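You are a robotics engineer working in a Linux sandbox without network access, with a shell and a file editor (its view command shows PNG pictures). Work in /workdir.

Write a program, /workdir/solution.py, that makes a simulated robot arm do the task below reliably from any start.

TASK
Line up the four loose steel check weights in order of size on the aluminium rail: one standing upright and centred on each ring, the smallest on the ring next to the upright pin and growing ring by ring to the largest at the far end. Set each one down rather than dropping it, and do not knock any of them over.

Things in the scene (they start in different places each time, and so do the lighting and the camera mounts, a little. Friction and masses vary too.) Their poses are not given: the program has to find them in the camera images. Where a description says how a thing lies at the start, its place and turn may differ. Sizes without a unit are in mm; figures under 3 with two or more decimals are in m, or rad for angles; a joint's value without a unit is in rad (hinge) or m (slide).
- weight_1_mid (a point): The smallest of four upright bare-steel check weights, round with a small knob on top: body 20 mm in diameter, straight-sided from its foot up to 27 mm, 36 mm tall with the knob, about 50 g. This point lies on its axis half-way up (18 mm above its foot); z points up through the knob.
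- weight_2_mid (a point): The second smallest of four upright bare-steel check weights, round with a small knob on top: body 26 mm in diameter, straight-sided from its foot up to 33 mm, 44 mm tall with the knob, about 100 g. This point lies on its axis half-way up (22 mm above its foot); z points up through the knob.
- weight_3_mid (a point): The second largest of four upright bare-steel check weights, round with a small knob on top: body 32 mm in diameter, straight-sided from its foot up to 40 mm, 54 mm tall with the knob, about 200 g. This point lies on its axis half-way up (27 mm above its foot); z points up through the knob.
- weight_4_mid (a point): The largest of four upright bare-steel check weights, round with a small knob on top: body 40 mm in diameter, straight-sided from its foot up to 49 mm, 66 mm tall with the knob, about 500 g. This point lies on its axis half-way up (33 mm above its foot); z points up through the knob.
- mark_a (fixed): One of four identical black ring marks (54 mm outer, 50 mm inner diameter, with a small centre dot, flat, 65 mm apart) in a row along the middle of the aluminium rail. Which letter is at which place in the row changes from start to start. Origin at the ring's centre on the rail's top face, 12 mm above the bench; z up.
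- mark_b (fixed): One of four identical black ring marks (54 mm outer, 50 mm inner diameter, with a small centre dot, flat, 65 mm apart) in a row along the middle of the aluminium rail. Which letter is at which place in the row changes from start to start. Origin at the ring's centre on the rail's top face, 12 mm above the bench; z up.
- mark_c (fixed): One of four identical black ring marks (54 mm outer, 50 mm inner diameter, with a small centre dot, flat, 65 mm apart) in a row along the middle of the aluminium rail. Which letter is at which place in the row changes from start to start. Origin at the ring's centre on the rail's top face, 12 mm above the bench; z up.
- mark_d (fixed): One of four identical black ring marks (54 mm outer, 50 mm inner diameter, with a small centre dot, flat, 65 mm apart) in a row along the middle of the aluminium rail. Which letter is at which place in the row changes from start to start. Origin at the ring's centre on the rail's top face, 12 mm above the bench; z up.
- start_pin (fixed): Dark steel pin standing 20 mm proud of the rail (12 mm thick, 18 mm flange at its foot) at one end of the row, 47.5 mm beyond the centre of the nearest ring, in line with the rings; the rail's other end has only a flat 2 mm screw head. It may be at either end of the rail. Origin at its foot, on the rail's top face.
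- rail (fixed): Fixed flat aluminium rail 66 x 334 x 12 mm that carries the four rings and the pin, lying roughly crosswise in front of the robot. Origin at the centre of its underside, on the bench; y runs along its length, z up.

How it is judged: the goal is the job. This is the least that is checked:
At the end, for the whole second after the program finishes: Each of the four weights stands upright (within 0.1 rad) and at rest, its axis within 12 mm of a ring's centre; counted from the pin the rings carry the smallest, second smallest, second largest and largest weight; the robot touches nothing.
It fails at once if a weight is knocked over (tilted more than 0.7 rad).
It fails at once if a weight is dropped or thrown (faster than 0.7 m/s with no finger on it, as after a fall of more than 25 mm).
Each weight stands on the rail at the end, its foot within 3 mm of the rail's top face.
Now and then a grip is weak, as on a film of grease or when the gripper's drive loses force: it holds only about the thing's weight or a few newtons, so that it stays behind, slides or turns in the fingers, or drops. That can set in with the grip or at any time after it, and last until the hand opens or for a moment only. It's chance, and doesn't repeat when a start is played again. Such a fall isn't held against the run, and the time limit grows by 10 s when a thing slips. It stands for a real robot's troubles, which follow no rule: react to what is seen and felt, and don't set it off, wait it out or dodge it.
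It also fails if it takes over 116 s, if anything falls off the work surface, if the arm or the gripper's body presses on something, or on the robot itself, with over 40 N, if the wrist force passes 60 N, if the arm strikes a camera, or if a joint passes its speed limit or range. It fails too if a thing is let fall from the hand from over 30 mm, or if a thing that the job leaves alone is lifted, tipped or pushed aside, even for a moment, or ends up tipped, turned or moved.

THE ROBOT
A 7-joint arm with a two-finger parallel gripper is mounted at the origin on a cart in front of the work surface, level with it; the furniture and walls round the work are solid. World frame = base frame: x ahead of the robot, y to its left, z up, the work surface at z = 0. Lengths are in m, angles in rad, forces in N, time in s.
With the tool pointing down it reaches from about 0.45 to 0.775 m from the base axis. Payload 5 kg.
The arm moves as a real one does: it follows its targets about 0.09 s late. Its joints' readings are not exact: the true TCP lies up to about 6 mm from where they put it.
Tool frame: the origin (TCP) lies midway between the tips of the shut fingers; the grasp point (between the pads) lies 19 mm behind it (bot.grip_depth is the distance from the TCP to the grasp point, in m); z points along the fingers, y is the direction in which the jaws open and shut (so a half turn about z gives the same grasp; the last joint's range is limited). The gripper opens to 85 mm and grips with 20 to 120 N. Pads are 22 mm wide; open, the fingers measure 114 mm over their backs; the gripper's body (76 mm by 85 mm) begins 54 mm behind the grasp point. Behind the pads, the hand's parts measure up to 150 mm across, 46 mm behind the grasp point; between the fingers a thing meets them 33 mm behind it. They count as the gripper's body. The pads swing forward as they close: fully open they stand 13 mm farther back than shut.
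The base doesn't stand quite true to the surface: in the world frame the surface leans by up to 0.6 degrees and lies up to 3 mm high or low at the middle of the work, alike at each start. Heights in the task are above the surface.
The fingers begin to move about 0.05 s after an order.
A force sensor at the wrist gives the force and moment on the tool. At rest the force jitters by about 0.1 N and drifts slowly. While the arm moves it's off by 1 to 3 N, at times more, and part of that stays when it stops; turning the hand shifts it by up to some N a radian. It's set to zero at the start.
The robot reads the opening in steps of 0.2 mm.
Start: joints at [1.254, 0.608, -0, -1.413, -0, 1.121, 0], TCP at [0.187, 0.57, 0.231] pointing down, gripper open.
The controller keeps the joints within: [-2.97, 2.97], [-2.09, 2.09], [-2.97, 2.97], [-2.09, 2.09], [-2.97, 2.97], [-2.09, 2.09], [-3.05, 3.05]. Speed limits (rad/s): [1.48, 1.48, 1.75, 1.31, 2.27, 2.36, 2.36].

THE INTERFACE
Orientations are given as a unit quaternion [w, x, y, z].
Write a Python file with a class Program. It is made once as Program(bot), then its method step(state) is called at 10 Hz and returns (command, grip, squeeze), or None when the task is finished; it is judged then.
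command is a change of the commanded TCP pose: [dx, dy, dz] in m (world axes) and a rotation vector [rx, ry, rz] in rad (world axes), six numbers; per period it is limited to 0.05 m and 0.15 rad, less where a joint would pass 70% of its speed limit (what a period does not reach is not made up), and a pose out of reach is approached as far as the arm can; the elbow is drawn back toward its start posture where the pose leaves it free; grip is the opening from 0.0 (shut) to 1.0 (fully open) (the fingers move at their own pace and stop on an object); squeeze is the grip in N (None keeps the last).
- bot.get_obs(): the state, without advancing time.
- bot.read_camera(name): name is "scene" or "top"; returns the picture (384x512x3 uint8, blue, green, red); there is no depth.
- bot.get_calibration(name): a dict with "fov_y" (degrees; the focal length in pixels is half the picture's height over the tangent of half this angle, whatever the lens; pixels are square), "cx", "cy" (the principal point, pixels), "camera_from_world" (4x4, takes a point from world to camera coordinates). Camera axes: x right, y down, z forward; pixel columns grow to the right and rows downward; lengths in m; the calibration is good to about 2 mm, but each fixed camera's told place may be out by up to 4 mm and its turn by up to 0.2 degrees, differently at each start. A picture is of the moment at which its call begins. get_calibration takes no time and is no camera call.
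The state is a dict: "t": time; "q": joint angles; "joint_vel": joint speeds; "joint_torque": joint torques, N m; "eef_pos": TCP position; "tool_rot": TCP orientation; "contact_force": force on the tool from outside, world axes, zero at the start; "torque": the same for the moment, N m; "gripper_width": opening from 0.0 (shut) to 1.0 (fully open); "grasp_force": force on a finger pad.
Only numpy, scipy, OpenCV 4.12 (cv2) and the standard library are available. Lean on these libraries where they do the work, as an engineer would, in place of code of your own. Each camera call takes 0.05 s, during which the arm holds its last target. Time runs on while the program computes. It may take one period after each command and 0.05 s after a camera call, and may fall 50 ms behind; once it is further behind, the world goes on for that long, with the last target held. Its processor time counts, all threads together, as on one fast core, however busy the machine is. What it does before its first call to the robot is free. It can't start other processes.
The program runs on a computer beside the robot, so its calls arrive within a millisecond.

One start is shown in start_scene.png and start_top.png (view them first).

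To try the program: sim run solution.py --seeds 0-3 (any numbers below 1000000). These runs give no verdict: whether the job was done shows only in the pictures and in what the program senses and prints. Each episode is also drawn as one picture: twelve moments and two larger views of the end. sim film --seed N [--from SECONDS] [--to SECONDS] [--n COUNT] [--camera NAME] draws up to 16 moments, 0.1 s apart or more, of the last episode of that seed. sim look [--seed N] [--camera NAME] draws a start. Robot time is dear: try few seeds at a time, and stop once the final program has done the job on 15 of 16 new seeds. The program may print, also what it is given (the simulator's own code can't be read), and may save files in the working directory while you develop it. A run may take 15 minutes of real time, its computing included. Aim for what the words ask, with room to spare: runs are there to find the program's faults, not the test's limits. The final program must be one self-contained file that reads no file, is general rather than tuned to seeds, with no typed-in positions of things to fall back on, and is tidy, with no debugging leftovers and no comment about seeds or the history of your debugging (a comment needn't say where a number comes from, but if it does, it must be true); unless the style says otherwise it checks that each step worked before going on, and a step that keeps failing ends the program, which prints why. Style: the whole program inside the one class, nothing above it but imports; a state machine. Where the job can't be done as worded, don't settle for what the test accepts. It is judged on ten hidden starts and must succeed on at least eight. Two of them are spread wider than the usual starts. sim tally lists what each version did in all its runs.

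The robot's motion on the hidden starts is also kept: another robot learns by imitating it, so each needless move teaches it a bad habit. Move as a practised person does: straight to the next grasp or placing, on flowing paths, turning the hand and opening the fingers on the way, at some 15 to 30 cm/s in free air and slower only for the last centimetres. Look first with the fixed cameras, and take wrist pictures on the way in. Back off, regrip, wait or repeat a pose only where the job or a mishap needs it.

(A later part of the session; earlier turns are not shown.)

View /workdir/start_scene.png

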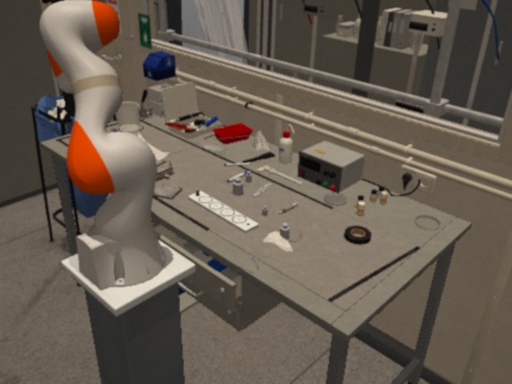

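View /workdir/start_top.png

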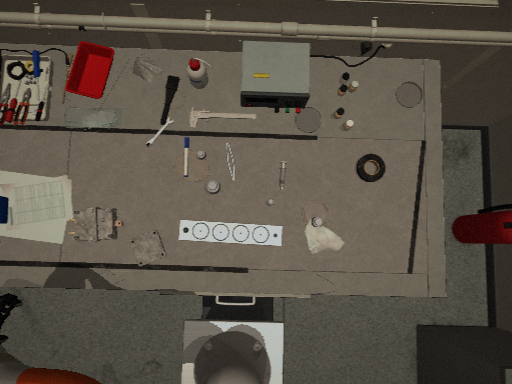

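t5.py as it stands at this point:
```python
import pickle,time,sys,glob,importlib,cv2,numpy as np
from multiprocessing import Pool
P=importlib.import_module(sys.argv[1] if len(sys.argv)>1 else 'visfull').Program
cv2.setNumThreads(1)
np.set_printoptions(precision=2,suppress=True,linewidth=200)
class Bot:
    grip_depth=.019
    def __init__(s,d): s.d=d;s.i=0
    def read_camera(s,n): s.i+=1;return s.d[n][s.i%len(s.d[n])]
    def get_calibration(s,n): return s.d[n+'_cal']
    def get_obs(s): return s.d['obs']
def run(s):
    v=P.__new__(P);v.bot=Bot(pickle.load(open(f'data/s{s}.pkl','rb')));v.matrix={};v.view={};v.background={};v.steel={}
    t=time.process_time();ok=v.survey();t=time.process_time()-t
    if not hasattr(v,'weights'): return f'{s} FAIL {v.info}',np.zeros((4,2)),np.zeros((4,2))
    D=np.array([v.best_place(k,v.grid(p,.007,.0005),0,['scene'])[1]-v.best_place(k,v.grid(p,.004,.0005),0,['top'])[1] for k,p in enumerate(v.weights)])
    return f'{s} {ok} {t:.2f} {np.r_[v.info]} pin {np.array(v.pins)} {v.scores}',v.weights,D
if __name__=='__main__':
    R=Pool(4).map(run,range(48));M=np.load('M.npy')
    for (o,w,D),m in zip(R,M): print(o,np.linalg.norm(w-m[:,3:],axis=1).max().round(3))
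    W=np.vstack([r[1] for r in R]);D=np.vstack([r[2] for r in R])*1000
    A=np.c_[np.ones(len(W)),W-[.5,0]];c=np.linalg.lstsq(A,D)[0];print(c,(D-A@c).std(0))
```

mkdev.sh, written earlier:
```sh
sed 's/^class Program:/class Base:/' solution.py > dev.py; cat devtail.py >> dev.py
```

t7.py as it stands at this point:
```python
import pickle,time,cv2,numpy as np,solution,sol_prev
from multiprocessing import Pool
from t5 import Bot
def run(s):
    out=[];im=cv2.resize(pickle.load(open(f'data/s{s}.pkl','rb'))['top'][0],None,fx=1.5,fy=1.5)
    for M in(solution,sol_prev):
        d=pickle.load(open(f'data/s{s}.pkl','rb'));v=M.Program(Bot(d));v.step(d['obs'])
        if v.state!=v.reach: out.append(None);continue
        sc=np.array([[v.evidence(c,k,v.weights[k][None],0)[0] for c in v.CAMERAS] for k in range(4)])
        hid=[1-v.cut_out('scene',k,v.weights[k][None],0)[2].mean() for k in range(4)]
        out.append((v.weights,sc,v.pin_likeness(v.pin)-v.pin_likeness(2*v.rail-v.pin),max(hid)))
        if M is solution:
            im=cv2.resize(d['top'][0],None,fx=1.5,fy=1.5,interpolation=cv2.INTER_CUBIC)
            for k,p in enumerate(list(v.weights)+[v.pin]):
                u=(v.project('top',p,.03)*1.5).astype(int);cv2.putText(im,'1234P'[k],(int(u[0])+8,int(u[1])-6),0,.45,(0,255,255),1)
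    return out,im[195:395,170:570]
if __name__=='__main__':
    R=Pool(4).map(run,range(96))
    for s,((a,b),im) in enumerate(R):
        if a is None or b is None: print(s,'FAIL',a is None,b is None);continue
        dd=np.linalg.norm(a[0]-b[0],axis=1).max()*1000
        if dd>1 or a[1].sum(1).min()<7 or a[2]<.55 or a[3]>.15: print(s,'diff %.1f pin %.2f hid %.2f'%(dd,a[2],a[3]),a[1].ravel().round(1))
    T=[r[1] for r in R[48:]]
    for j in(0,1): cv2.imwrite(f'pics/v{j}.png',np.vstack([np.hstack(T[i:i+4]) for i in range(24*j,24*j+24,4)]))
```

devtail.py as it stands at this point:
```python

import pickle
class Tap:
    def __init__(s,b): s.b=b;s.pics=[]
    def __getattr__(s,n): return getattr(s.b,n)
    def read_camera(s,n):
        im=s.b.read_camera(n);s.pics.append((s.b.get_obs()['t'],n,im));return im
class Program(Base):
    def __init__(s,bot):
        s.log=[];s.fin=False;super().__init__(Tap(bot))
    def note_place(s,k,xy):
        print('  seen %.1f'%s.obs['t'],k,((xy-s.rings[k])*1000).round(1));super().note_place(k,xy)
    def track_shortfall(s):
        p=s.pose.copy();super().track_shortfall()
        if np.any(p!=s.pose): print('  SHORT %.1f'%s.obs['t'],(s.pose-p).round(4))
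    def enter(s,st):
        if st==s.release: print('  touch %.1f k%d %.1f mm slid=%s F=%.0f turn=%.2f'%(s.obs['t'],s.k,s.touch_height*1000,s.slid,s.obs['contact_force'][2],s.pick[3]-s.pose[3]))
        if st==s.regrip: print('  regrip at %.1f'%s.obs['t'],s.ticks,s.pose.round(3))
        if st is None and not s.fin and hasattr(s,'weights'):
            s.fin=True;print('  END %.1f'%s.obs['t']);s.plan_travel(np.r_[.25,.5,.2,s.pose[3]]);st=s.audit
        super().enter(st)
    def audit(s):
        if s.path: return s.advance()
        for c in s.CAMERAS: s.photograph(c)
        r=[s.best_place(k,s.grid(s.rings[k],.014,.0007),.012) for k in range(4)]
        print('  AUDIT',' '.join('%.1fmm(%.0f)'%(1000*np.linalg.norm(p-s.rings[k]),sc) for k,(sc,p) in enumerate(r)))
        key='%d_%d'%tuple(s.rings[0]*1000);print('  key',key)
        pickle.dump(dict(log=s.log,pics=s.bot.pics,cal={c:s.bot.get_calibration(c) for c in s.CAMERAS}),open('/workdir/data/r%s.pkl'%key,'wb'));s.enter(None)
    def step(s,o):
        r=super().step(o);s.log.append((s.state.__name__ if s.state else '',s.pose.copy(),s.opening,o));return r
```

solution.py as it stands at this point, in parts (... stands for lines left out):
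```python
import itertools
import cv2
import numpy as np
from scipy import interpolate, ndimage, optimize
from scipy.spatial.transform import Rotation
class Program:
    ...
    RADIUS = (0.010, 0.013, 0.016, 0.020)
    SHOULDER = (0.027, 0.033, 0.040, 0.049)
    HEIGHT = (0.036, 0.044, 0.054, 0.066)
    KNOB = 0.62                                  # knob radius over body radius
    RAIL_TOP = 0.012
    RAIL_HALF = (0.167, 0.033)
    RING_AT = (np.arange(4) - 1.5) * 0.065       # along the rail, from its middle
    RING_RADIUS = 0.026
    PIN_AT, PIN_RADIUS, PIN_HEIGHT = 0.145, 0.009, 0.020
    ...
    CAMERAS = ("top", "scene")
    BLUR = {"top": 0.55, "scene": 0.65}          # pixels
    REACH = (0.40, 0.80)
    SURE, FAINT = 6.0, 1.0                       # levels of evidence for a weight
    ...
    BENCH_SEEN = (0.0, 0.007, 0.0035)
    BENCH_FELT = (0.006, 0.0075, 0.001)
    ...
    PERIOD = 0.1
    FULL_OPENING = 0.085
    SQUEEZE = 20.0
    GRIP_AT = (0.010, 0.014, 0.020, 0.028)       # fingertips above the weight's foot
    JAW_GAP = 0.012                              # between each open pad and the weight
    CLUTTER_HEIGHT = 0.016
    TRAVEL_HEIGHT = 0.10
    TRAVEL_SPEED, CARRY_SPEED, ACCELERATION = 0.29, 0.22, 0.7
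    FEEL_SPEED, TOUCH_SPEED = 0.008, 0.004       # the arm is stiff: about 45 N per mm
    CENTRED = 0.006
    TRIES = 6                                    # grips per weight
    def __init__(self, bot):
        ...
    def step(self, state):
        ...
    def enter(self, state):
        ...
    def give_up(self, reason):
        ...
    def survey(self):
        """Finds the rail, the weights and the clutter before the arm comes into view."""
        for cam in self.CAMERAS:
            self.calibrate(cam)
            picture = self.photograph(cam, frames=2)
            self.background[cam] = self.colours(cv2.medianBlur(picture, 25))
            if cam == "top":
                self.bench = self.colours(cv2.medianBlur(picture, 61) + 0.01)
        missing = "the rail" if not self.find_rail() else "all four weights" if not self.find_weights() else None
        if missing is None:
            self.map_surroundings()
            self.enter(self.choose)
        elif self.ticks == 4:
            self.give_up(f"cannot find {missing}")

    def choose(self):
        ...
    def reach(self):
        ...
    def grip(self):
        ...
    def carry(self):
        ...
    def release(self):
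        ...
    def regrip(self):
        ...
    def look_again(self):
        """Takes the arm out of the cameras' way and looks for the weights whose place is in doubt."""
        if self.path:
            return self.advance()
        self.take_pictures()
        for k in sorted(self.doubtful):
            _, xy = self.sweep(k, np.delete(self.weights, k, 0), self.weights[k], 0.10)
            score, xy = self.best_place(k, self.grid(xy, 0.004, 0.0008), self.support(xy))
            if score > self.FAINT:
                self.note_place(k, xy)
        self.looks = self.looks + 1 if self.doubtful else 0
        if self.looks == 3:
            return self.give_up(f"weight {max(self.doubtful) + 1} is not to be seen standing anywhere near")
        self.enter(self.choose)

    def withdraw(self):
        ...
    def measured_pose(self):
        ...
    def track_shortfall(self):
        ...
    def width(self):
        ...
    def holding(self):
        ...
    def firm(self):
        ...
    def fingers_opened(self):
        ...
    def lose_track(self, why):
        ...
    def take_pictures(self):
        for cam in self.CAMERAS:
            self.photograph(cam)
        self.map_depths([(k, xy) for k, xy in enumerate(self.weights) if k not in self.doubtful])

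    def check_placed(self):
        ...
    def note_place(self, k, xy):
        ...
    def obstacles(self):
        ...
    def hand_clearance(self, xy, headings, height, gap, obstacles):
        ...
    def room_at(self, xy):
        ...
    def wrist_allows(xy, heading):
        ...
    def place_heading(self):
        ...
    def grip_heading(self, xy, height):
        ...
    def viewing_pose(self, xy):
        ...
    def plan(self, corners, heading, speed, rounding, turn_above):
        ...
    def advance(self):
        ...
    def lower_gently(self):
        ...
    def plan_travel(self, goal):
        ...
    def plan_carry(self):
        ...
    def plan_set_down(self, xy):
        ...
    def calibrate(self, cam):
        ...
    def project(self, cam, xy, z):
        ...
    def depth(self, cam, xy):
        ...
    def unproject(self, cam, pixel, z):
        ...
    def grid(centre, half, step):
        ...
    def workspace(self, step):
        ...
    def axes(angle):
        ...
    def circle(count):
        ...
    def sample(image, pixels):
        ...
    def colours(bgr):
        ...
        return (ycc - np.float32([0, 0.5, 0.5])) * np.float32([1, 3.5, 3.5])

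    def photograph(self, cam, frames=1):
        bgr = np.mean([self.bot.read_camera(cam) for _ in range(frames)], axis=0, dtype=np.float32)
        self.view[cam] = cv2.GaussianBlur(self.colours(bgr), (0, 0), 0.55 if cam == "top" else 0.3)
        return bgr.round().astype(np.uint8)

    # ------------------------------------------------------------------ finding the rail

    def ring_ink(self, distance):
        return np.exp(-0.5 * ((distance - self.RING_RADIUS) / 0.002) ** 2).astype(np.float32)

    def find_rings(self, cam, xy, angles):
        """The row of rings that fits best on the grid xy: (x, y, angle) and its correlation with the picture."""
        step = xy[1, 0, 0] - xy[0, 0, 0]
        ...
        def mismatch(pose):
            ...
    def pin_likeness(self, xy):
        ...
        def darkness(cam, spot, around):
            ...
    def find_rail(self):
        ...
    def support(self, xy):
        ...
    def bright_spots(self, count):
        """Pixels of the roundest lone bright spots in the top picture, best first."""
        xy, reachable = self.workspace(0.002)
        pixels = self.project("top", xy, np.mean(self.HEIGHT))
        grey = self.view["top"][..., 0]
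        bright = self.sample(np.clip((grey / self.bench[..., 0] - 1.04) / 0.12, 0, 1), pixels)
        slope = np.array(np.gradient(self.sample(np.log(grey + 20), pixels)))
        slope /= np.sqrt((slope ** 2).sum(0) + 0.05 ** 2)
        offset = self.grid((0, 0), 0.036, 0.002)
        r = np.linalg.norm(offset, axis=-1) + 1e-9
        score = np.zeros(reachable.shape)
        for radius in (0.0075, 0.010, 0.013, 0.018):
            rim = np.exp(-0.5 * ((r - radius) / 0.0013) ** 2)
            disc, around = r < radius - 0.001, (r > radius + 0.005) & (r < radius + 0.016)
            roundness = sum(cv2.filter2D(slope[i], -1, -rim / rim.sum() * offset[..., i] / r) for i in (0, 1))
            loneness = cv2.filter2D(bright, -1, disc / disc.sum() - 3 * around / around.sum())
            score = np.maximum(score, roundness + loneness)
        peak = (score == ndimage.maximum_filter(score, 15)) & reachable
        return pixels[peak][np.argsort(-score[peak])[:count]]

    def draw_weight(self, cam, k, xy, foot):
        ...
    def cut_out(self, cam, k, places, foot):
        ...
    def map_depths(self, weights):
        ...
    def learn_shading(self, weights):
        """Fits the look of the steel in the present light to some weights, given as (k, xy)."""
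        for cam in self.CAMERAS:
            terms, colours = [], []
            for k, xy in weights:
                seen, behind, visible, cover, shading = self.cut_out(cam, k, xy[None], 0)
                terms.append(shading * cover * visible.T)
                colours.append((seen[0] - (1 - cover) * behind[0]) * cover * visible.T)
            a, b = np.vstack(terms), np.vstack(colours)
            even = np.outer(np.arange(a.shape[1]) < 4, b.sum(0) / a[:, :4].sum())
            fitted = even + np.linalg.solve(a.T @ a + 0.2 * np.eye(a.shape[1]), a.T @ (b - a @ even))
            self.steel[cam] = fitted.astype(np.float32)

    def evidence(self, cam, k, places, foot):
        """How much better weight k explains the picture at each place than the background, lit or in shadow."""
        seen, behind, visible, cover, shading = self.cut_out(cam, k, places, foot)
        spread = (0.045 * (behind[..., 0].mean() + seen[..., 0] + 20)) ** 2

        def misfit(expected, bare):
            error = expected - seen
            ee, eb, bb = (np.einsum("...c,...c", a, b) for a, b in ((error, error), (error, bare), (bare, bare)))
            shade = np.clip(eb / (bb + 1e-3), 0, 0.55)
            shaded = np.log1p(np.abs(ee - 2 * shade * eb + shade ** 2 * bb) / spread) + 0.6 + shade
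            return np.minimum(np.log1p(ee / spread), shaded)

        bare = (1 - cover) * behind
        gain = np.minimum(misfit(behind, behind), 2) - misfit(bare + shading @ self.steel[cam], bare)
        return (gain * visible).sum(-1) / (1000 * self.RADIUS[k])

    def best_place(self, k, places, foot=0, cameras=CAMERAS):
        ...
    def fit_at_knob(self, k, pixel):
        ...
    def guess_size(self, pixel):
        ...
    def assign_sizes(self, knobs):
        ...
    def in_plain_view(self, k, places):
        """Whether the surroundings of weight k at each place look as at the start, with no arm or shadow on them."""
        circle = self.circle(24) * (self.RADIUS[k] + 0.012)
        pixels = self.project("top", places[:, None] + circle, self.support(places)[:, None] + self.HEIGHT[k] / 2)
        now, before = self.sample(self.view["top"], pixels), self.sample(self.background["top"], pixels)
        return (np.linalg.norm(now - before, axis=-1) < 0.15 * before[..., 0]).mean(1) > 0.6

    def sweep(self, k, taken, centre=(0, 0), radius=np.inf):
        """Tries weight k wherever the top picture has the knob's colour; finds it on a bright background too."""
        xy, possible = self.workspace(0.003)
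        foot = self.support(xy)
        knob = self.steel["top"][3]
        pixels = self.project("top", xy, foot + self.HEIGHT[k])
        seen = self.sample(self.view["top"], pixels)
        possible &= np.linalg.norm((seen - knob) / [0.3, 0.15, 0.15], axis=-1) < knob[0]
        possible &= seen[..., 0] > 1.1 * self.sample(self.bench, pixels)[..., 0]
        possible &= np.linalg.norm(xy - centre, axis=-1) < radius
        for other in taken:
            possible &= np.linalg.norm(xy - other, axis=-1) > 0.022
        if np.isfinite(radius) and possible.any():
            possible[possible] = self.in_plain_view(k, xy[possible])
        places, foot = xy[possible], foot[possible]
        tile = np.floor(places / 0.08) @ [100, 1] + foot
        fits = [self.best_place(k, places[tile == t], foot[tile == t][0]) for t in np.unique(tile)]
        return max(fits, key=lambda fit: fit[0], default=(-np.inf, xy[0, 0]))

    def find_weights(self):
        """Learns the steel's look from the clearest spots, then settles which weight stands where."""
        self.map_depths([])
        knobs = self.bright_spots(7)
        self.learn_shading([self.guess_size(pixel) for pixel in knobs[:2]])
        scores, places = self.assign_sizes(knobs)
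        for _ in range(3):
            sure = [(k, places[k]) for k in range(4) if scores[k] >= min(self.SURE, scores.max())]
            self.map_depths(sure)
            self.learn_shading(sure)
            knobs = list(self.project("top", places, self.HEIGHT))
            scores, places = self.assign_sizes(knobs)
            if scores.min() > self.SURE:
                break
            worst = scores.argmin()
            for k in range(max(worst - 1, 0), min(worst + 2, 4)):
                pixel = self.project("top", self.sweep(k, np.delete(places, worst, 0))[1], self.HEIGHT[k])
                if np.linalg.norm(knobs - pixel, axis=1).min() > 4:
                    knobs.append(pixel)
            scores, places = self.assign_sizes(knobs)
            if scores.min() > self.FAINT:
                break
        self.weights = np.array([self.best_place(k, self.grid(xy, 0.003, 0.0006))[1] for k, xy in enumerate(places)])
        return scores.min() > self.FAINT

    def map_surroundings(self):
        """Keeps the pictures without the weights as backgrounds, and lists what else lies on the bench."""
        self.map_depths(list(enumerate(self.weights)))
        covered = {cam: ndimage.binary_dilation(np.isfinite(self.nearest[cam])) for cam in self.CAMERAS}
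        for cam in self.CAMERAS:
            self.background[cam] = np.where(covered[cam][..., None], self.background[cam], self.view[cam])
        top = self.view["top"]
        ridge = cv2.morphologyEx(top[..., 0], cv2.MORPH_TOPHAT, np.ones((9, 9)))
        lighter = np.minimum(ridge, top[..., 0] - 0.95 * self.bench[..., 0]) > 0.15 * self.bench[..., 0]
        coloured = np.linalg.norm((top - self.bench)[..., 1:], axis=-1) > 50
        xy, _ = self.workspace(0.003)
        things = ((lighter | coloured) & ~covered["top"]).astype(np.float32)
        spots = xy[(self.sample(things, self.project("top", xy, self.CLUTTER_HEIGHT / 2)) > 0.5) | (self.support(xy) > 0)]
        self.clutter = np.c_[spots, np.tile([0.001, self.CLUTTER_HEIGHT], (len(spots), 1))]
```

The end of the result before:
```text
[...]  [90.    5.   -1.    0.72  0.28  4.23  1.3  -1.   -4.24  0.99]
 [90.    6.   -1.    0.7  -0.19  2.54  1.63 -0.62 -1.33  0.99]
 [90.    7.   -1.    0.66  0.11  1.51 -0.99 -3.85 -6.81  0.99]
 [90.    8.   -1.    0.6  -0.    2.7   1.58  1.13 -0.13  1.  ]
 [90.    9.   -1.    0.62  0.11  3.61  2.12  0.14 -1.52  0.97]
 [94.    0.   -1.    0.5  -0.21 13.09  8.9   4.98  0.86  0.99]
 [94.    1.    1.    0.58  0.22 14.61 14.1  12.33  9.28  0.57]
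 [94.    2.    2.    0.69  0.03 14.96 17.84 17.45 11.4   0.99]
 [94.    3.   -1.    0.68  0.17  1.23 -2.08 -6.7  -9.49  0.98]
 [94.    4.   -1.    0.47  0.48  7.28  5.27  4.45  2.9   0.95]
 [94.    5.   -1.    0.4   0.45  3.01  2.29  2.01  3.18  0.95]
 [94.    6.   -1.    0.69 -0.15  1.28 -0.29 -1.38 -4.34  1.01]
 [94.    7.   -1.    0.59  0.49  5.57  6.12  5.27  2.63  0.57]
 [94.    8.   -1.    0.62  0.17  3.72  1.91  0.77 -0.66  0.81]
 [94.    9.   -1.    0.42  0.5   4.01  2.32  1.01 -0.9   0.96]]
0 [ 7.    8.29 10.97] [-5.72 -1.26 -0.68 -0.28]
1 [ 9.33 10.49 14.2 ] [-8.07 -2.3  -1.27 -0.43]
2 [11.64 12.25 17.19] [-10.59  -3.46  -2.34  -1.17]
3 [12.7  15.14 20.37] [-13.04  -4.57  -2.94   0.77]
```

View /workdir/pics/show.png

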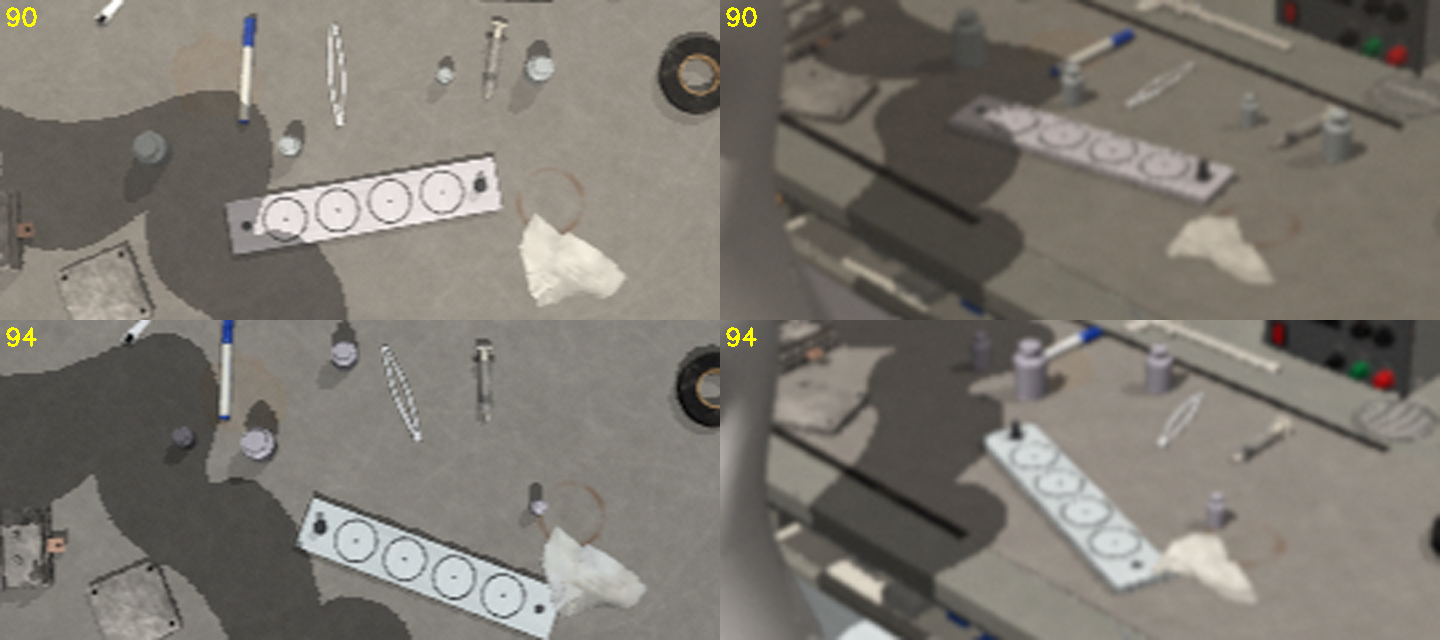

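```bash
cd /workdir; cp solution.py sol_prev.py; python3 - <<'E'
s=open('solution.py').read()
def rep(a,b):
    global s
    assert s.count(a)==1,a
    s=s.replace(a,b)
rep("""                self.bench = self.colours(cv2.medianBlur(picture, 61) + 0.01)
""","""                self.map_light(picture)
""")
rep("""    # ------------------------------------------------------------------ finding the rail
""","""    def map_light(self, picture):
        \"\"\"Estimates the bare bench's colour all over the top picture, and from it where the arm's shadow lies.\"\"\"
        self.bench = self.colours(cv2.medianBlur(picture, 61))
        xy, reachable = self.workspace(0.01)
        lit = np.percentile(self.sample(self.bench, self.project("top", xy, 0))[reachable, 0], 70)
        local, most = self.background["top"][..., 0], np.maximum(self.bench[..., 0], lit)
        self.bench[..., 0] = np.where(local < 0.4 * lit, most, np.minimum(local, most))     # black is no shadow
        self.light = np.minimum(self.bench[..., 0] / lit, 1.1)

    def light_at(self, places):
        return self.sample(self.light, self.project("top", places.reshape(1, -1, 2), 0))[0]

    # ------------------------------------------------------------------ finding the rail
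""")
rep("terms.append(shading * cover * visible.T)","terms.append(shading * self.light_at(xy) * cover * visible.T)")
rep("""        gain = np.minimum(misfit(behind, behind), 2) - misfit(bare + shading @ self.steel[cam], bare)
""","""        steel = shading @ self.steel[cam]
        nearby = self.light_at(self.grid(places.mean(0), 0.05, 0.025))
        light = np.clip((seen - bare)[..., 0].sum(-1) / steel[:, 0].sum(), nearby.min(), nearby.max())
        gain = np.minimum(misfit(behind, behind), 2) - misfit(bare + light[:, None, None] * steel, bare)
""")
rep("""        possible &= np.linalg.norm((seen - knob) / [0.3, 0.15, 0.15], axis=-1) < knob[0]
""","""        in_full_light = seen / self.sample(self.light, pixels)[..., None]
        possible &= np.linalg.norm(([seen, in_full_light] - knob) / [0.3, 0.15, 0.15], axis=-1).min(0) < knob[0]
""")
open('solution.py','w').write(s)
s=open('t7.py').read()
s=s.replace("v=M.Program(Bot(d));v.step(d['obs'])","""v=M.Program(Bot(d));ms=v.map_surroundings;fp=[]
        def hook():
            fp.append(max(v.best_place(0,v.grid(v.sweep(0,v.weights)[1],.004,.002))[0],max([v.fit_at_knob(0,p)[0] for p in v.bright_spots(9) if np.linalg.norm(v.project('top',v.weights,.05)-p,axis=1).min()>7])));ms()
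        v.map_surroundings=hook;v.step(d['obs'])""").replace("max(hid))","fp[0])").replace("a[3]>.15","a[3]>-1").replace("hid %.2f'%(dd,a[2],a[3])","fp %.1f (%.1f)'%(dd,a[2],a[3],b[3])").replace("if a is None or b is None: print(s,'FAIL',a is None,b is None)","if a is None or b is None: print(s,'FAIL',a,b is None)")
open('t7.py','w').write(s)
E
OMP_NUM_THREADS=1 python3 -u t7.py
```

```text
4 diff 0.2 pin 0.69 fp 3.8 (3.6) [ 5.7  8.7  7.   8.1  9.5  9.6 13.5 10.1]
6 diff 0.6 pin 0.83 fp 3.2 (3.5) [ 5.6  5.9  6.6  8.2  8.2 11.4 11.9 12. ]
9 diff 0.0 pin 0.87 fp 2.6 (2.3) [ 4.6  7.1  7.   7.8  8.9 13.  12.4 10.5]
10 diff 0.6 pin 0.64 fp 8.0 (-8.1) [ 5.   8.9  6.4 12.8  9.4 11.7 11.7 10.2]
11 diff 0.6 pin 0.63 fp 0.6 (-0.5) [ 6.1  4.6  7.8 10.5  8.8  9.6 11.8  9.6]
12 diff 0.6 pin 0.86 fp 0.5 (0.1) [ 3.3  6.5  5.8  6.2  7.9  9.  10.2  8.9]
13 diff 0.6 pin 0.93 fp 3.3 (3.1) [ 5.9  6.5  6.7 11.8 10.4  9.5 11.2 13.1]
17 diff 0.6 pin 0.74 fp 2.0 (2.0) [ 3.6  7.7  5.6 10.1  8.2  9.1  9.8 12. ]
19 diff 0.0 pin 0.95 fp -0.4 (-2.4) [ 2.8  3.8  5.   5.6  4.7  6.8  5.8 12.6]
25 diff 1.2 pin 1.03 fp 4.8 (3.4) [ 4.   5.7  6.3  8.9  8.4  8.3 10.3  9.7]
27 diff 566.9 pin 0.76 fp 4.2 (4.1) [ 0.8  4.2  6.5  7.8  6.9 11.6 10.5 10.5]
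28 diff 0.0 pin 0.57 fp 1.6 (0.9) [ 4.3  5.1  4.6  6.3  9.2  8.3 10.8 10.7]
30 diff 0.6 pin 0.80 fp 1.8 (0.5) [4.5 3.7 5.6 8.8 5.5 7.9 8.7 8.7]
32 diff 0.8 pin 0.87 fp -1.0 (-0.3) [ 3.2  4.9  7.1  4.   6.9  5.7  7.5 11.1]
33 diff 0.6 pin 0.73 fp 0.5 (-0.1) [3.6 2.9 5.3 6.5 7.1 5.6 8.7 7.9]
34 diff 2.3 pin 0.59 fp 1.0 (-1.4) [3.7 6.  4.1 9.5 5.  7.8 6.1 8.8]
35 diff 0.6 pin 0.51 fp -4.3 (-5.2) [ 2.9  6.5  6.2  7.6  6.2 10.9  9.4 17.4]
36 diff 0.6 pin 0.88 fp 2.5 (2.6) [ 6.8  6.9  6.5 12.  10.7  7.8 10.7 15.6]
39 diff 0.0 pin 0.57 fp 3.4 (3.2) [ 5.   7.4  7.2  8.3  9.5 13.  10.9 10.5]
42 diff 0.0 pin 0.71 fp -1.1 (-3.6) [3.  3.6 5.8 6.4 7.2 6.7 9.8 9.6]
43 diff 0.0 pin 0.85 fp -3.7 (-3.7) [ 4.8  6.5  2.1  1.7  8.1 10.7 10.3 13.7]
44 diff 0.8 pin 0.90 fp 5.7 (5.1) [ 5.7  3.   5.7  9.2  7.   8.2  9.2 10.7]
49 diff 0.0 pin 0.93 fp -1.1 (0.4) [3.6 3.3 6.1 4.6 5.8 8.5 7.8 9.5]
50 diff 2.3 pin 0.92 fp -0.9 (-1.5) [3.9 3.6 5.7 5.1 7.  8.7 7.5 8.8]
51 diff 2.2 pin 0.78 fp 2.0 (-8.1) [ 3.4  7.5  6.6  8.5  6.6  9.2  7.7 10.9]
52 diff 0.0 pin 0.82 fp 4.4 (4.3) [ 5.7  8.8  9.5  9.   9.5 11.  12.2 16.6]
53 diff 0.8 pin 0.97 fp 3.6 (3.6) [ 5.7  5.   7.4 12.1  8.   7.5  9.8 13. ]
54 diff 456.0 pin 0.61 fp 4.5 (-2.8) [ 6.   7.7  6.  10.   1.   9.4  4.4  8. ]
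56 diff 1.0 pin 1.00 fp 5.1 (3.8) [ 5.1  4.9  7.7  3.6  8.1 10.8 11.7  7.1]
57 diff 0.0 pin 0.42 fp -5.2 (-3.9) [ 5.6  5.1  7.7 10.8  9.2 10.4 11.6 13.7]
58 diff 0.0 pin 0.94 fp 3.3 (3.4) [ 4.6  5.5  6.2  9.3  7.4 13.5 10.7  9.7]
60 diff 0.6 pin 0.84 fp 5.5 (5.0) [ 4.5  6.   7.4 10.7 10.7  9.9 13.8 12. ]
61 diff 1.1 pin 0.56 fp -2.5 (-2.4) [6.4 4.5 7.  4.5 7.9 7.9 9.4 8.6]
62 diff 0.0 pin 0.96 fp 3.1 (2.8) [ 4.6 -0.4  6.4  9.9  8.6 10.4 11.3 11. ]
63 diff 495.3 pin 0.90 fp 4.3 (-3.0) [ 6.9  9.   6.3  5.6  1.8 10.9  3.7  9.2]
64 diff 0.0 pin 0.87 fp 1.5 (1.2) [ 5.9  7.8  7.2  8.2  8.4 12.4 12.8 11.9]
65 diff 1.4 pin 0.83 fp -1.6 (5.2) [ 6.   5.4  5.9  8.   6.5 13.4  8.7 10.7]
66 diff 2.0 pin 0.75 fp -1.9 (0.9) [ 5.5  4.4  4.6  6.9  7.8  7.9 10.1  9.8]
68 diff 0.6 pin 0.77 fp -0.8 (3.4) [ 5.4  4.6  7.4  6.3  8.9  8.5 10.   8.1]
69 diff 1.2 pin 1.01 fp -3.2 (-5.0) [ 4.3  7.   7.   9.8  7.9 10.8 10.2 16.6]
70 diff 1.8 pin 1.30 fp 2.1 (1.9) [3.6 5.6 5.  6.5 5.8 7.  5.6 7.1]
71 diff 0.8 pin 0.83 fp 3.0 (2.9) [ 4.9  7.1  6.4  7.6  8.7  9.9 11.3 11.5]
72 diff 0.8 pin 0.83 fp -0.6 (-0.8) [2.3 5.9 5.7 5.1 5.5 6.6 8.8 8.7]
73 diff 0.2 pin 0.64 fp 2.0 (1.7) [ 3.   4.6  6.9  7.4  9.8  8.8 11.4 10.1]
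74 diff 1.1 pin 0.83 fp 0.8 (0.1) [ 6.1  5.7  6.3  9.   8.5  9.8  7.8 15.7]
77 diff 1.3 pin 0.89 fp 2.3 (-3.1) [ 4.6  5.1  7.   6.3  7.3 11.   7.1 10.5]
79 FAIL None False
82 diff 0.6 pin 0.85 fp 2.3 (1.9) [ 4.4  5.3  6.4  7.4  8.  12.9 11.7 10.9]
83 FAIL None False
84 diff 0.6 pin 0.94 fp 3.6 (3.7) [ 4.9  4.6  5.7  7.3  8.6 10.3 10.7  7.4]
85 diff 0.0 pin 0.86 fp 5.2 (4.8) [ 6.1  7.4  7.5 12.2  9.3  8.5 12.7 10.6]
86 diff 0.6 pin 0.75 fp 2.8 (1.8) [ 5.6  6.2  7.4  7.7  9.2 14.  11.4 12.6]
87 diff 0.6 pin 0.61 fp 1.9 (-1.0) [4.6 4.1 6.6 6.1 5.3 4.7 9.2 8.4]
88 diff 0.6 pin 0.96 fp 2.1 (2.4) [ 3.5  5.4  5.9  7.1  7.3 12.  10.8 10.1]
89 diff 0.8 pin 0.77 fp -0.7 (-3.6) [ 4.9  2.8  7.4  7.4  8.1 13.3  9.7 12. ]
90 FAIL (array([[ 0.65, -0.13],
       [ 0.56,  0.06],
       [ 0.66, -0.24],
       [ 0.55,  0.22]]), array([[ 5.11,  6.63],
       [ 5.93,  5.94],
       [ 8.62,  9.07],
       [12.04,  2.77]], dtype=float32), np.float32(0.79737633), np.float32(-1.8509314)) True
92 diff 0.6 pin 0.92 fp 1.3 (0.5) [ 4.   5.8  6.   7.3  6.8  7.6 10.5 13.9]
93 diff 0.0 pin 0.46 fp -5.2 (2.3) [ 4.4  7.4  6.7  6.6  7.7 10.3 10.9 10.7]
94 FAIL (array([[ 0.51, -0.22],
       [ 0.59,  0.23],
       [ 0.69,  0.03],
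       [ 0.58,  0.13]]), array([[ 3.88,  7.91],
       [ 6.26,  3.57],
       [ 7.47, 10.65],
       [ 8.86,  9.6 ]], dtype=float32), np.float32(0.88416564), np.float32(2.4434936)) True
```

```bash
cd /workdir; cat > t9.py <<'E'
import pickle,time,cv2,numpy as np,solution,sys
from t5 import Bot
for s in map(int,sys.argv[1:]):
    d=pickle.load(open(f'data/s{s}.pkl','rb'));v=solution.Program(Bot(d));v.map_surroundings=lambda:None;v.choose=lambda:None
    a=v.assign_sizes
    def h(k):
        r=a(k);print('   ',len(k),r[0],r[1].ravel());return r
    v.assign_sizes=h;print(s);v.step(d['obs'])
    print('  spots',np.array([v.unproject('top',p,.05) for p in v.bright_spots(7)]).round(2).tolist())
    sc,p=v.best_place(0,v.grid(v.sweep(0,v.weights)[1],.004,.002));print('  FP',p,np.r_[[v.evidence(c,0,p[None],0)[0] for c in v.CAMERAS]])
E
OMP_NUM_THREADS=1 python3 t9.py 27 54 63 79 83 10 4 44 60 85 56 6
```

```text
Traceback (most recent call last):
  File "/workdir/t9.py", line 2, in <module>
    from t5 import Bot
  File "/workdir/t5.py", line 3, in <module>
    P=importlib.import_module(sys.argv[1] if len(sys.argv)>1 else 'visfull').Program
      ~~~~~~~~~~~~~~~~~~~~~~~^^^^^^^^^^^^^^^^^^^^^^^^^^^^^^^^^^^^^^^^^^^^^^^
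ModuleNotFoundError: No module named '27'
```

```bash
cd /workdir; sed -i "s/sys.argv\[1\] if len(sys.argv)>1 else //" t5.py; OMP_NUM_THREADS=1 python3 t9.py 27 54 63 79 83 10 4 44 60 85 56 6
```

```text
27
    7 [-8.06 13.58 16.2  18.22] [0.57 0.19 0.62 0.1  0.58 0.02 0.66 0.25]
    4 [-8.4  14.3  17.86 19.95] [0.57 0.19 0.62 0.1  0.58 0.02 0.66 0.25]
    6 [ 4.59 14.3  17.86 19.95] [0.66 0.27 0.62 0.1  0.58 0.02 0.66 0.25]
  spots [[0.62, 0.1], [0.66, 0.25], [0.59, 0.02], [0.65, 0.19], [0.45, 0.37], [0.57, 0.18], [0.68, -0.16]]
  FP [ 0.47 -0.27] [0.15 4.11]
54
    7 [  0.38   0.12  -3.   -10.48] [ 0.7  -0.13  0.7  -0.03  0.55 -0.34  0.66 -0.43]
    4 [ 13.32  15.84  17.01 -29.79] [ 0.7  -0.13  0.55 -0.34  0.7  -0.02  0.66 -0.43]
    6 [13.32 15.84  5.88 12.05] [ 0.7  -0.13  0.55 -0.34  0.68 -0.03  0.69 -0.03]
  spots [[0.7, -0.13], [0.66, -0.43], [0.53, 0.29], [0.55, -0.34], [0.7, -0.02], [0.72, 0.28], [0.45, 0.37]]
  FP [0.53 0.29] [-1.08  5.55]
63
    7 [  0.73   0.54  -3.19 -13.93] [ 0.62 -0.2   0.64  0.03  0.7   0.12  0.65 -0.43]
    4 [ 15.5   13.45  18.07 -27.65] [ 0.62 -0.2   0.7   0.12  0.64  0.04  0.65 -0.43]
    6 [15.5  13.45  8.12 12.76] [ 0.62 -0.2   0.7   0.12  0.63  0.03  0.64  0.04]
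  spots [[0.62, -0.2], [0.65, -0.43], [0.64, 0.03], [0.55, 0.29], [0.7, 0.12], [0.63, 0.18], [0.73, -0.05]]
  FP [0.55 0.29] [-0.63  4.75]
79
    7 [ -6.78 -15.44 -18.18  -6.16] [ 0.6   0.34  0.58  0.17  0.64 -0.15  0.65 -0.42]
    4 [-12.85 -20.05 -20.39  -0.77] [ 0.6   0.34  0.59  0.17  0.64 -0.15  0.65 -0.42]
    5 [-12.85 -15.01 -10.48  -0.77] [ 0.6   0.34  0.64 -0.15  0.46 -0.24  0.65 -0.42]
    4 [-12.85 -15.04 -10.28  -0.77] [ 0.6   0.34  0.64 -0.15  0.46 -0.24  0.65 -0.42]
    6 [ -7.24 -10.73 -10.28  -0.77] [ 0.35  0.31  0.4  -0.32  0.46 -0.24  0.65 -0.42]
    4 [ -7.21 -11.03 -10.28  -0.77] [ 0.35  0.31  0.4  -0.33  0.46 -0.24  0.65 -0.42]
    5 [ -7.2  -11.03 -10.28  -0.77] [ 0.33  0.28  0.4  -0.33  0.46 -0.24  0.65 -0.42]
  spots [[0.33, 0.5], [0.65, -0.42], [0.64, -0.15], [0.57, -0.31], [0.6, 0.34], [0.68, -0.02], [0.57, 0.17]]
  FP [0.35 0.31] [-2.94 -4.27]
83
    7 [ 0.26 -5.26 -3.86 -5.7 ] [ 0.61 -0.37  0.6   0.17  0.57  0.06  0.66 -0.43]
    4 [  9.7   14.99  15.61 -24.14] [ 0.6   0.17  0.6  -0.37  0.57  0.06  0.66 -0.43]
    6 [  9.7   14.99  15.61 -18.56] [ 0.6   0.17  0.6  -0.37  0.57  0.06  0.46  0.53]
    4 [ 13.85  16.87  20.53 -12.92] [ 0.6   0.17  0.61 -0.37  0.57  0.06  0.46  0.53]
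    4 [ 13.85  16.87  20.53 -12.92] [ 0.6   0.17  0.61 -0.37  0.57  0.06  0.46  0.53]
    4 [ 14.06  17.12  20.66 -11.6 ] [ 0.6   0.17  0.61 -0.37  0.57  0.06  0.46  0.53]
    4 [ 14.06  17.12  20.66 -11.6 ] [ 0.6   0.17  0.61 -0.37  0.57  0.06  0.46  0.53]
  spots [[0.66, -0.42], [0.68, -0.18], [0.6, 0.17], [0.61, -0.37], [0.57, 0.06], [0.71, 0.11], [0.72, 0.29]]
  FP [ 0.68 -0.18] [2.98 2.14]
10
    7 [14.19 20.73 17.86 17.27] [ 0.61 -0.13  0.47 -0.38  0.56  0.14  0.63  0.23]
    4 [13.69 18.68 20.27 21.75] [ 0.61 -0.13  0.47 -0.38  0.56  0.14  0.63  0.23]
  spots [[0.47, -0.37], [0.61, -0.13], [0.56, 0.14], [0.63, 0.23], [0.4, 0.45], [0.65, -0.42], [0.7, 0.14]]
  FP [0.64 0.24] [2.4  5.66]
4
    7 [13.44 14.95 18.87 20.98] [ 0.63 -0.28  0.65 -0.03  0.71 -0.03  0.61  0.29]
    4 [13.79 14.42 18.52 23.55] [ 0.63 -0.28  0.65 -0.03  0.71 -0.03  0.61  0.29]
  spots [[0.65, -0.03], [0.71, -0.02], [0.63, -0.28], [0.61, 0.3], [0.34, 0.47], [0.71, 0.28], [0.7, 0.15]]
  FP [0.62 0.3 ] [-0.23  4.14]
44
    7 [ 8.59 14.72 16.37 17.57] [ 0.63  0.16  0.54 -0.34  0.67  0.02  0.54  0.15]
    4 [ 8.62 14.96 15.   19.66] [ 0.63  0.16  0.54 -0.34  0.67  0.02  0.54  0.15]
  spots [[0.54, -0.33], [0.67, 0.02], [0.54, 0.15], [0.65, 0.1], [0.45, 0.4], [0.72, 0.28], [0.63, 0.15]]
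  FP [0.54 0.17] [0.79 4.9 ]
60
    7 [10.39 18.09 20.73 24.53] [ 0.7  -0.15  0.57 -0.21  0.59  0.3   0.71  0.11]
    4 [10.27 17.78 20.6  25.38] [ 0.7  -0.15  0.57 -0.21  0.59  0.3   0.71  0.11]
  spots [[0.57, -0.21], [0.6, 0.31], [0.71, 0.12], [0.72, 0.28], [0.62, 0.17], [0.54, 0.18], [0.7, -0.15]]
  FP [0.72 0.13] [-0.35  5.98]
85
    7 [12.93 19.36 16.08 18.82] [ 0.64 -0.07  0.58 -0.33  0.66  0.08  0.66  0.22]
    4 [12.96 19.04 17.69 23.33] [ 0.64 -0.07  0.58 -0.33  0.66  0.08  0.66  0.22]
  spots [[0.58, -0.33], [0.64, -0.07], [0.66, 0.08], [0.66, 0.23], [0.65, -0.43], [0.69, -0.19], [0.61, 0.15]]
  FP [0.67 0.24] [0.46 4.82]
56
    7 [10.3  10.61 18.3  15.92] [ 0.67 -0.09  0.67  0.09  0.6  -0.31  0.65  0.24]
    4 [ 9.7  10.34 18.37 18.48] [ 0.67 -0.09  0.67  0.09  0.6  -0.31  0.64  0.24]
  spots [[0.67, -0.09], [0.67, 0.09], [0.6, -0.31], [0.64, 0.23], [0.59, 0.16], [0.72, 0.28], [0.67, 0.14]]
  FP [0.65 0.25] [0.97 4.25]
6
    7 [12.23 14.31 17.37 18.49] [ 0.67  0.19  0.67 -0.15  0.58 -0.28  0.55  0.3 ]
    4 [11.47 14.27 19.07 23.  ] [ 0.67  0.19  0.67 -0.15  0.58 -0.28  0.55  0.3 ]
  spots [[0.67, -0.15], [0.67, 0.19], [0.59, -0.28], [0.55, 0.3], [0.65, -0.43], [0.72, 0.28], [0.57, 0.2]]
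  FP [0.55 0.31] [-1.91  5.25]
```

```bash
cd /workdir; python3 - <<'E'
s=open('solution.py').read()
def rep(a,b):
    global s
    assert s.count(a)==1,a
    s=s.replace(a,b)
a=s.index("    def find_weights");b=s.index("    def map_surroundings")
s=s[:a]+'''    def settle_weights(self, examples, knobs):
        """Learns the steel's look from some example knobs, then settles which weight stands where."""
        self.map_depths([])
        self.learn_shading([self.guess_size(pixel) for pixel in examples])
        scores, places = self.assign_sizes(knobs)
        for search in (False, True, True):
            sure = [(k, places[k]) for k in range(4) if scores[k] >= min(self.SURE, scores.max())]
            self.map_depths(sure)
            self.learn_shading(sure)
            swept = sorted(((*self.sweep(k, sure), k) for k in range(4) if search), key=lambda fit: -fit[0])
            knobs = []
            for k, xy in sure + [(k, xy) for _, xy, k in swept] + list(enumerate(places)):
                pixel = self.project("top", xy, self.HEIGHT[k])
                if all(np.linalg.norm(pixel - other) > 8 for other in knobs):
                    knobs.append(pixel)
            if len(knobs) < 4:
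                return np.full(4, -np.inf), places
            scores, places = self.assign_sizes(knobs)
            if scores.min() > (self.FAINT if search else self.SURE):
                break
        return scores, places

    def find_weights(self):
        """Sets the weights' places, smallest first. Any of the clearest spots may be something else."""
        knobs = self.bright_spots(8)
        for examples in ([0, 1], [0, 2], [1, 2], [2, 3]):
            scores, places = self.settle_weights(knobs[examples], knobs)
            if scores.min() > self.FAINT:
                self.weights = np.array([self.best_place(k, self.grid(xy, 0.003, 0.0006))[1]
                                         for k, xy in enumerate(places)])
                return True
        return False

'''+s[b:]
rep("""        for other in taken:
            possible &= np.linalg.norm(xy - other, axis=-1) > 0.022
""","""        for j, other in others:
            possible &= np.linalg.norm(xy - other, axis=-1) > self.RADIUS[k] + self.RADIUS[j]
""")
rep("def sweep(self, k, taken,","def sweep(self, k, others,")
rep("self.sweep(k, np.delete(self.weights, k, 0), self.weights[k], 0.10)","self.sweep(k, self.known_weights(), self.weights[k], 0.10)")
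rep("""        self.map_depths([(k, xy) for k, xy in enumerate(self.weights) if k not in self.doubtful])
""","""        self.map_depths(self.known_weights())

    def known_weights(self):
        return [(k, xy) for k, xy in enumerate(self.weights) if k not in self.doubtful]
""")
rep("self.map_depths(list(enumerate(self.weights)))","self.map_depths(self.known_weights())")
rep("""        slope = np.array(np.gradient""","""        not_bench = bright + (self.sample(grey, pixels) < 0.3 * np.median(self.sample(grey, pixels)))
        slope = np.array(np.gradient""")
rep("cv2.filter2D(bright, -1, disc / disc.sum() - 3 * around / around.sum())","cv2.filter2D(bright, -1, disc / disc.sum()) - 3 * cv2.filter2D(not_bench, -1, around / around.sum())")
open('solution.py','w').write(s)
E
python3 - <<'E'
s=open('/workdir/t7.py').read()
a=s.index("            fp.append");b=s.index("\n",a)
s=s[:a]+"            fp.append(v.sweep(0,v.known_weights())[0] if M is solution else 0);ms()"+s[b:]
s=s.replace("v.map_surroundings=hook;v.step(d['obs'])","v.map_surroundings=hook;t=time.process_time();v.step(d['obs']);t=time.process_time()-t\n        if t>1.2 and M is solution: print(s,'time',t)").replace("dd>1 ","dd>2 ")
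open('/workdir/t7.py','w').write(s)
E
OMP_NUM_THREADS=1 python3 -u t7.py
```

```text
12 time 1.3213702569999999
42 time 1.3570373500000006
27 time 1.2700802590000002
54 time 2.2228177550000012
62 time 1.3801483309999991
63 time 2.273427313999999
73 time 1.4248169080000004
79 time 2.4700388790000005
75 time 1.366803712000003
83 time 3.829260272999999
11 diff 0.6 pin 0.63 fp 1.2 (0.0) [ 6.1  4.6  7.8 10.5  8.8  9.6 11.8  9.6]
19 diff 0.0 pin 0.95 fp -0.4 (0.0) [ 2.8  3.8  5.   5.6  4.7  6.8  5.8 12.6]
25 diff 1.2 pin 1.03 fp -0.2 (0.0) [ 4.   5.7  6.3  8.9  8.4  8.3 10.3  9.7]
27 diff 2.0 pin 0.76 fp -3.9 (0.0) [ 0.3  4.   6.8  7.8  7.6 11.3 11.4 10.4]
30 diff 0.6 pin 0.80 fp 0.8 (0.0) [4.5 3.7 5.6 8.8 5.5 7.9 8.7 8.7]
32 diff 0.8 pin 0.87 fp -0.9 (0.0) [ 3.2  4.9  7.1  4.   6.9  5.7  7.5 11.1]
33 diff 0.6 pin 0.73 fp 0.7 (0.0) [3.6 2.9 5.3 6.5 7.1 5.6 8.7 7.9]
34 diff 2.3 pin 0.59 fp -1.4 (0.0) [3.7 6.  4.1 9.5 5.  7.8 6.1 8.8]
35 diff 0.6 pin 0.51 fp -4.0 (0.0) [ 2.9  6.5  6.2  7.6  6.2 10.9  9.4 17.4]
42 diff 0.8 pin 0.71 fp -0.6 (0.0) [ 3.2  3.4  5.6  6.7  7.3  7.   9.7 10. ]
43 diff 0.0 pin 0.85 fp -3.4 (0.0) [ 4.8  6.5  2.1  1.7  8.1 10.7 10.3 13.7]
49 diff 0.0 pin 0.93 fp -1.4 (0.0) [3.6 3.3 6.1 4.6 5.8 8.5 7.8 9.5]
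50 diff 2.3 pin 0.92 fp -0.7 (0.0) [3.9 3.6 5.7 5.1 7.  8.7 7.5 8.8]
51 diff 2.4 pin 0.78 fp -7.6 (0.0) [ 3.4  7.5  6.6  8.5  6.5  9.2  7.5 10.9]
57 diff 0.0 pin 0.42 fp -6.4 (0.0) [ 5.6  5.1  7.7 10.8  9.2 10.4 11.6 13.7]
62 diff 1.3 pin 0.96 fp -3.9 (0.0) [ 5.  -0.4  6.9  9.4  9.1  9.7 12.5 10.5]
68 diff 0.6 pin 0.77 fp -0.6 (0.0) [ 5.4  4.6  7.4  6.3  8.9  8.5 10.   8.1]
70 diff 1.8 pin 1.30 fp 3.8 (0.0) [3.6 5.6 5.  6.5 5.8 7.  5.6 7.1]
71 diff 0.8 pin 0.83 fp -0.7 (0.0) [ 4.9  7.1  6.4  7.6  8.7  9.9 11.3 11.5]
72 diff 0.8 pin 0.83 fp -0.3 (0.0) [2.3 5.9 5.7 5.1 5.5 6.6 8.8 8.7]
74 diff 1.1 pin 0.83 fp 1.8 (0.0) [ 6.1  5.7  6.3  9.   8.5  9.8  7.8 15.7]
86 diff 0.6 pin 0.75 fp 2.7 (0.0) [ 5.6  6.2  7.4  7.7  9.2 14.  11.4 12.6]
87 diff 0.6 pin 0.61 fp 1.4 (0.0) [4.6 4.1 6.6 6.1 5.3 4.7 9.2 8.4]
89 diff 0.8 pin 0.77 fp -0.6 (0.0) [ 4.9  2.8  7.4  7.4  8.1 13.3  9.7 12. ]
90 FAIL (array([[ 0.65, -0.13],
       [ 0.56,  0.06],
       [ 0.66, -0.24],
       [ 0.55,  0.22]]), array([[ 5.11,  6.63],
       [ 5.93,  5.94],
       [ 8.62,  9.07],
       [12.04,  2.77]], dtype=float32), np.float32(0.79737633), np.float32(0.6427619)) True
93 diff 0.0 pin 0.46 fp -4.2 (0.0) [ 4.4  7.4  6.7  6.6  7.7 10.3 10.9 10.7]
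94 FAIL (array([[ 0.51, -0.22],
       [ 0.59,  0.23],
       [ 0.69,  0.03],
       [ 0.58,  0.13]]), array([[ 3.88,  7.91],
       [ 6.26,  3.57],
       [ 7.47, 10.65],
       [ 8.86,  9.6 ]], dtype=float32), np.float32(0.88416564), np.float32(-1.9206111)) True
```

```bash
cd /workdir; sed -i 's/< 0.3 \* np.median(self.sample(grey/< 0.4 * np.median(self.sample(grey/; s/local < 0.4 \* lit/local < 0.45 * lit/' solution.py; OMP_NUM_THREADS=1 python3 -u t7.py | grep -e time -e FAIL -e 'diff [3-9]' -e 'diff [0-9][0-9]'
bash mkdev.sh; sed 's/^class Program(Base)/class Dev(Base)/' dev.py > inj.py; cat >> inj.py <<'E'

class Program(Dev):
    """k=3: fake slack mid-carry. k=2 and k=0: stand it down mid-route, then believe it was lost 35 mm away."""
    done=None
    def firm(s):
        s.done=s.done or set()
        if s.state==s.carry and s.k!=1 and s.k not in s.done and (s.ticks>7): return False
        return super().firm()
    def release(s):
        super().release()
        if s.state==s.choose and s.k not in s.done:
            s.done.add(s.k)
            if s.k in(0,2): s.weights[s.k]+=[-.025,.025];s.todo.add(s.k);s.unseen.pop(s.k,None);s.lose_track('INJECTED')
E
sim run inj.py --seeds 90-92 | grep -v drawn; sim run inj.py --seeds 94
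```

```text
12 time 1.30155105
42 time 1.3404218729999995
27 time 1.284436705000001
62 time 1.3630307350000006
73 time 1.3430420769999998
75 time 1.2881860459999999
90 FAIL (array([[ 0.65, -0.13],
94 FAIL (array([[ 0.51, -0.22],
seed 90: ran (56.39 s, 0.99 s of it while the program computed)
  peaks (forces smoothed over 0.04 s; joint_speed as a share of its limit): {'wrist_N': 18.82, 'joint_speed': 0.59}
  printed:
    Weight 4: the grip has gone slack, setting it down.
      touch 8.0 k3 -0.1 mm slid=True F=15 turn=0.00
      touch 12.1 k3 -0.2 mm slid=False F=16 turn=0.00
    Weight 3: the grip has gone slack, setting it down.
      touch 19.6 k2 -0.0 mm slid=True F=7 turn=0.00
    Weight 3: INJECTED, looking for it again.
      regrip at 19.9 0 [ 0.601 -0.159  0.02   0.192]
      seen 22.1 2 [ 114.9 -161.2]
      touch 28.3 k2 -0.1 mm slid=False F=18 turn=-0.17
      touch 35.3 k1 0.1 mm slid=False F=7 turn=-1.31
    Weight 1: the grip has gone slack, setting it down.
      touch 41.8 k0 0.0 mm slid=True F=6 turn=0.00
    Weight 1: INJECTED, looking for it again.
      regrip at 42.1 0 [ 0.588 -0.126  0.01   0.192]
      seen 44.4 0 [77.3 -0.6]
      touch 50.5 k0 0.1 mm slid=False F=9 turn=-0.96
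      seen 51.6 2 [ 1. -1.]
    All four weights are placed.
      END 51.6
      AUDIT 2.1mm(7) 1.4mm(7) 2.0mm(8) 4.3mm(7)
      key 511_-128
seed 91: ran (47.55 s, 0.85 s of it while the program computed)
  peaks (forces smoothed over 0.04 s; joint_speed as a share of its limit): {'wrist_N': 15.11, 'joint_speed': 0.61}
  printed:
      touch 9.7 k3 -0.1 mm slid=True F=10 turn=0.00
      seen 12.5 3 [-1.5 -0.5]
      touch 17.9 k2 -0.3 mm slid=True F=11 turn=0.00
    Weight 3: INJECTED, looking for it again.
      regrip at 18.2 0 [ 0.497 -0.07   0.032 -0.071]
      seen 20.3 2 [-0.2 -1.3]
      touch 26.4 k1 -0.2 mm slid=False F=13 turn=0.00
      seen 29.1 1 [ 0.5 -1. ]
    Weight 1: the grip has gone slack, setting it down.
      touch 33.2 k0 -0.1 mm slid=True F=12 turn=0.00
    Weight 1: INJECTED, looking for it again.
      regrip at 33.5 0 [ 0.655 -0.136  0.01  -0.071]
      seen 36.0 0 [ 148.8 -195.3]
      touch 42.3 k0 0.1 mm slid=False F=9 turn=-0.61
    All four weights are placed.
      END 43.4
      AUDIT 0.0mm(8) 1.4mm(10) 0.7mm(14) 2.2mm(18)
      key 505_60
seed 92: ran (47.25 s, 0.75 s of it while the program computed)
  peaks (forces smoothed over 0.04 s; joint_speed as a share of its limit): {'wrist_N': 23.98, 'joint_speed': 0.61}
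  printed:
    Weight 4: the grip has gone slack, setting it down.
      touch 8.3 k3 7.9 mm slid=True F=21 turn=0.00
      touch 12.8 k3 -0.1 mm slid=False F=16 turn=0.00
      seen 15.4 3 [-2.5 -1. ]
    Weight 3: the grip has gone slack, setting it down.
      touch 19.8 k2 -0.0 mm slid=True F=10 turn=0.00
    Weight 3: INJECTED, looking for it again.
      regrip at 20.1 0 [0.52  0.156 0.02  0.005]
      seen 22.3 2 [ 75.5 159.9]
      touch 28.8 k2 -0.2 mm slid=False F=12 turn=1.05
      touch 35.5 k1 0.1 mm slid=False F=6 turn=0.00
      touch 41.9 k0 0.1 mm slid=True F=21 turn=-0.70
    Weight 1: INJECTED, looking for it again.
      regrip at 42.2 0 [0.443 0.126 0.022 0.005]
      seen 44.4 0 [0.6 1.5]
    All four weights are placed.
      END 44.4
      AUDIT 2.2mm(10) 0.7mm(13) 2.9mm(16) 2.2mm(22)
      key 440_125
3 run
seed 94: ran (56.25 s, 0.85 s of it while the program computed)
  peaks (forces smoothed over 0.04 s; joint_speed as a share of its limit): {'wrist_N': 25.25, 'joint_speed': 0.59}
  printed:
    Weight 4: the grip has gone slack, setting it down.
      touch 7.7 k3 2.3 mm slid=True F=22 turn=0.00
      touch 12.6 k3 0.2 mm slid=False F=14 turn=0.00
      seen 15.5 3 [-0.5  1.5]
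    Weight 3: the grip has gone slack, setting it down.
      touch 20.3 k2 0.0 mm slid=True F=11 turn=0.00
    Weight 3: INJECTED, looking for it again.
      regrip at 20.6 0 [ 0.56  -0.038  0.02  -0.341]
      seen 22.8 2 [138.8  73.2]
      touch 28.6 k2 0.1 mm slid=False F=7 turn=0.61
      seen 31.6 2 [0.5 0. ]
      touch 36.0 k1 0.1 mm slid=False F=1 turn=0.00
    Weight 1: the grip has gone slack, setting it down.
      touch 42.4 k0 -0.2 mm slid=True F=16 turn=0.00
    Weight 1: INJECTED, looking for it again.
      regrip at 42.7 0 [ 0.511 -0.152  0.01  -0.341]
      seen 44.9 0 [  46.  -164.2]
      touch 50.9 k0 -0.2 mm slid=False F=22 turn=0.44
    All four weights are placed.
      END 52.0
      AUDIT 1.0mm(6) 1.4mm(7) 0.7mm(9) 2.1mm(17)
      key 462_10
seed 94 drawn, picture: /workdir/pics/film_129_94.png
1 run
```

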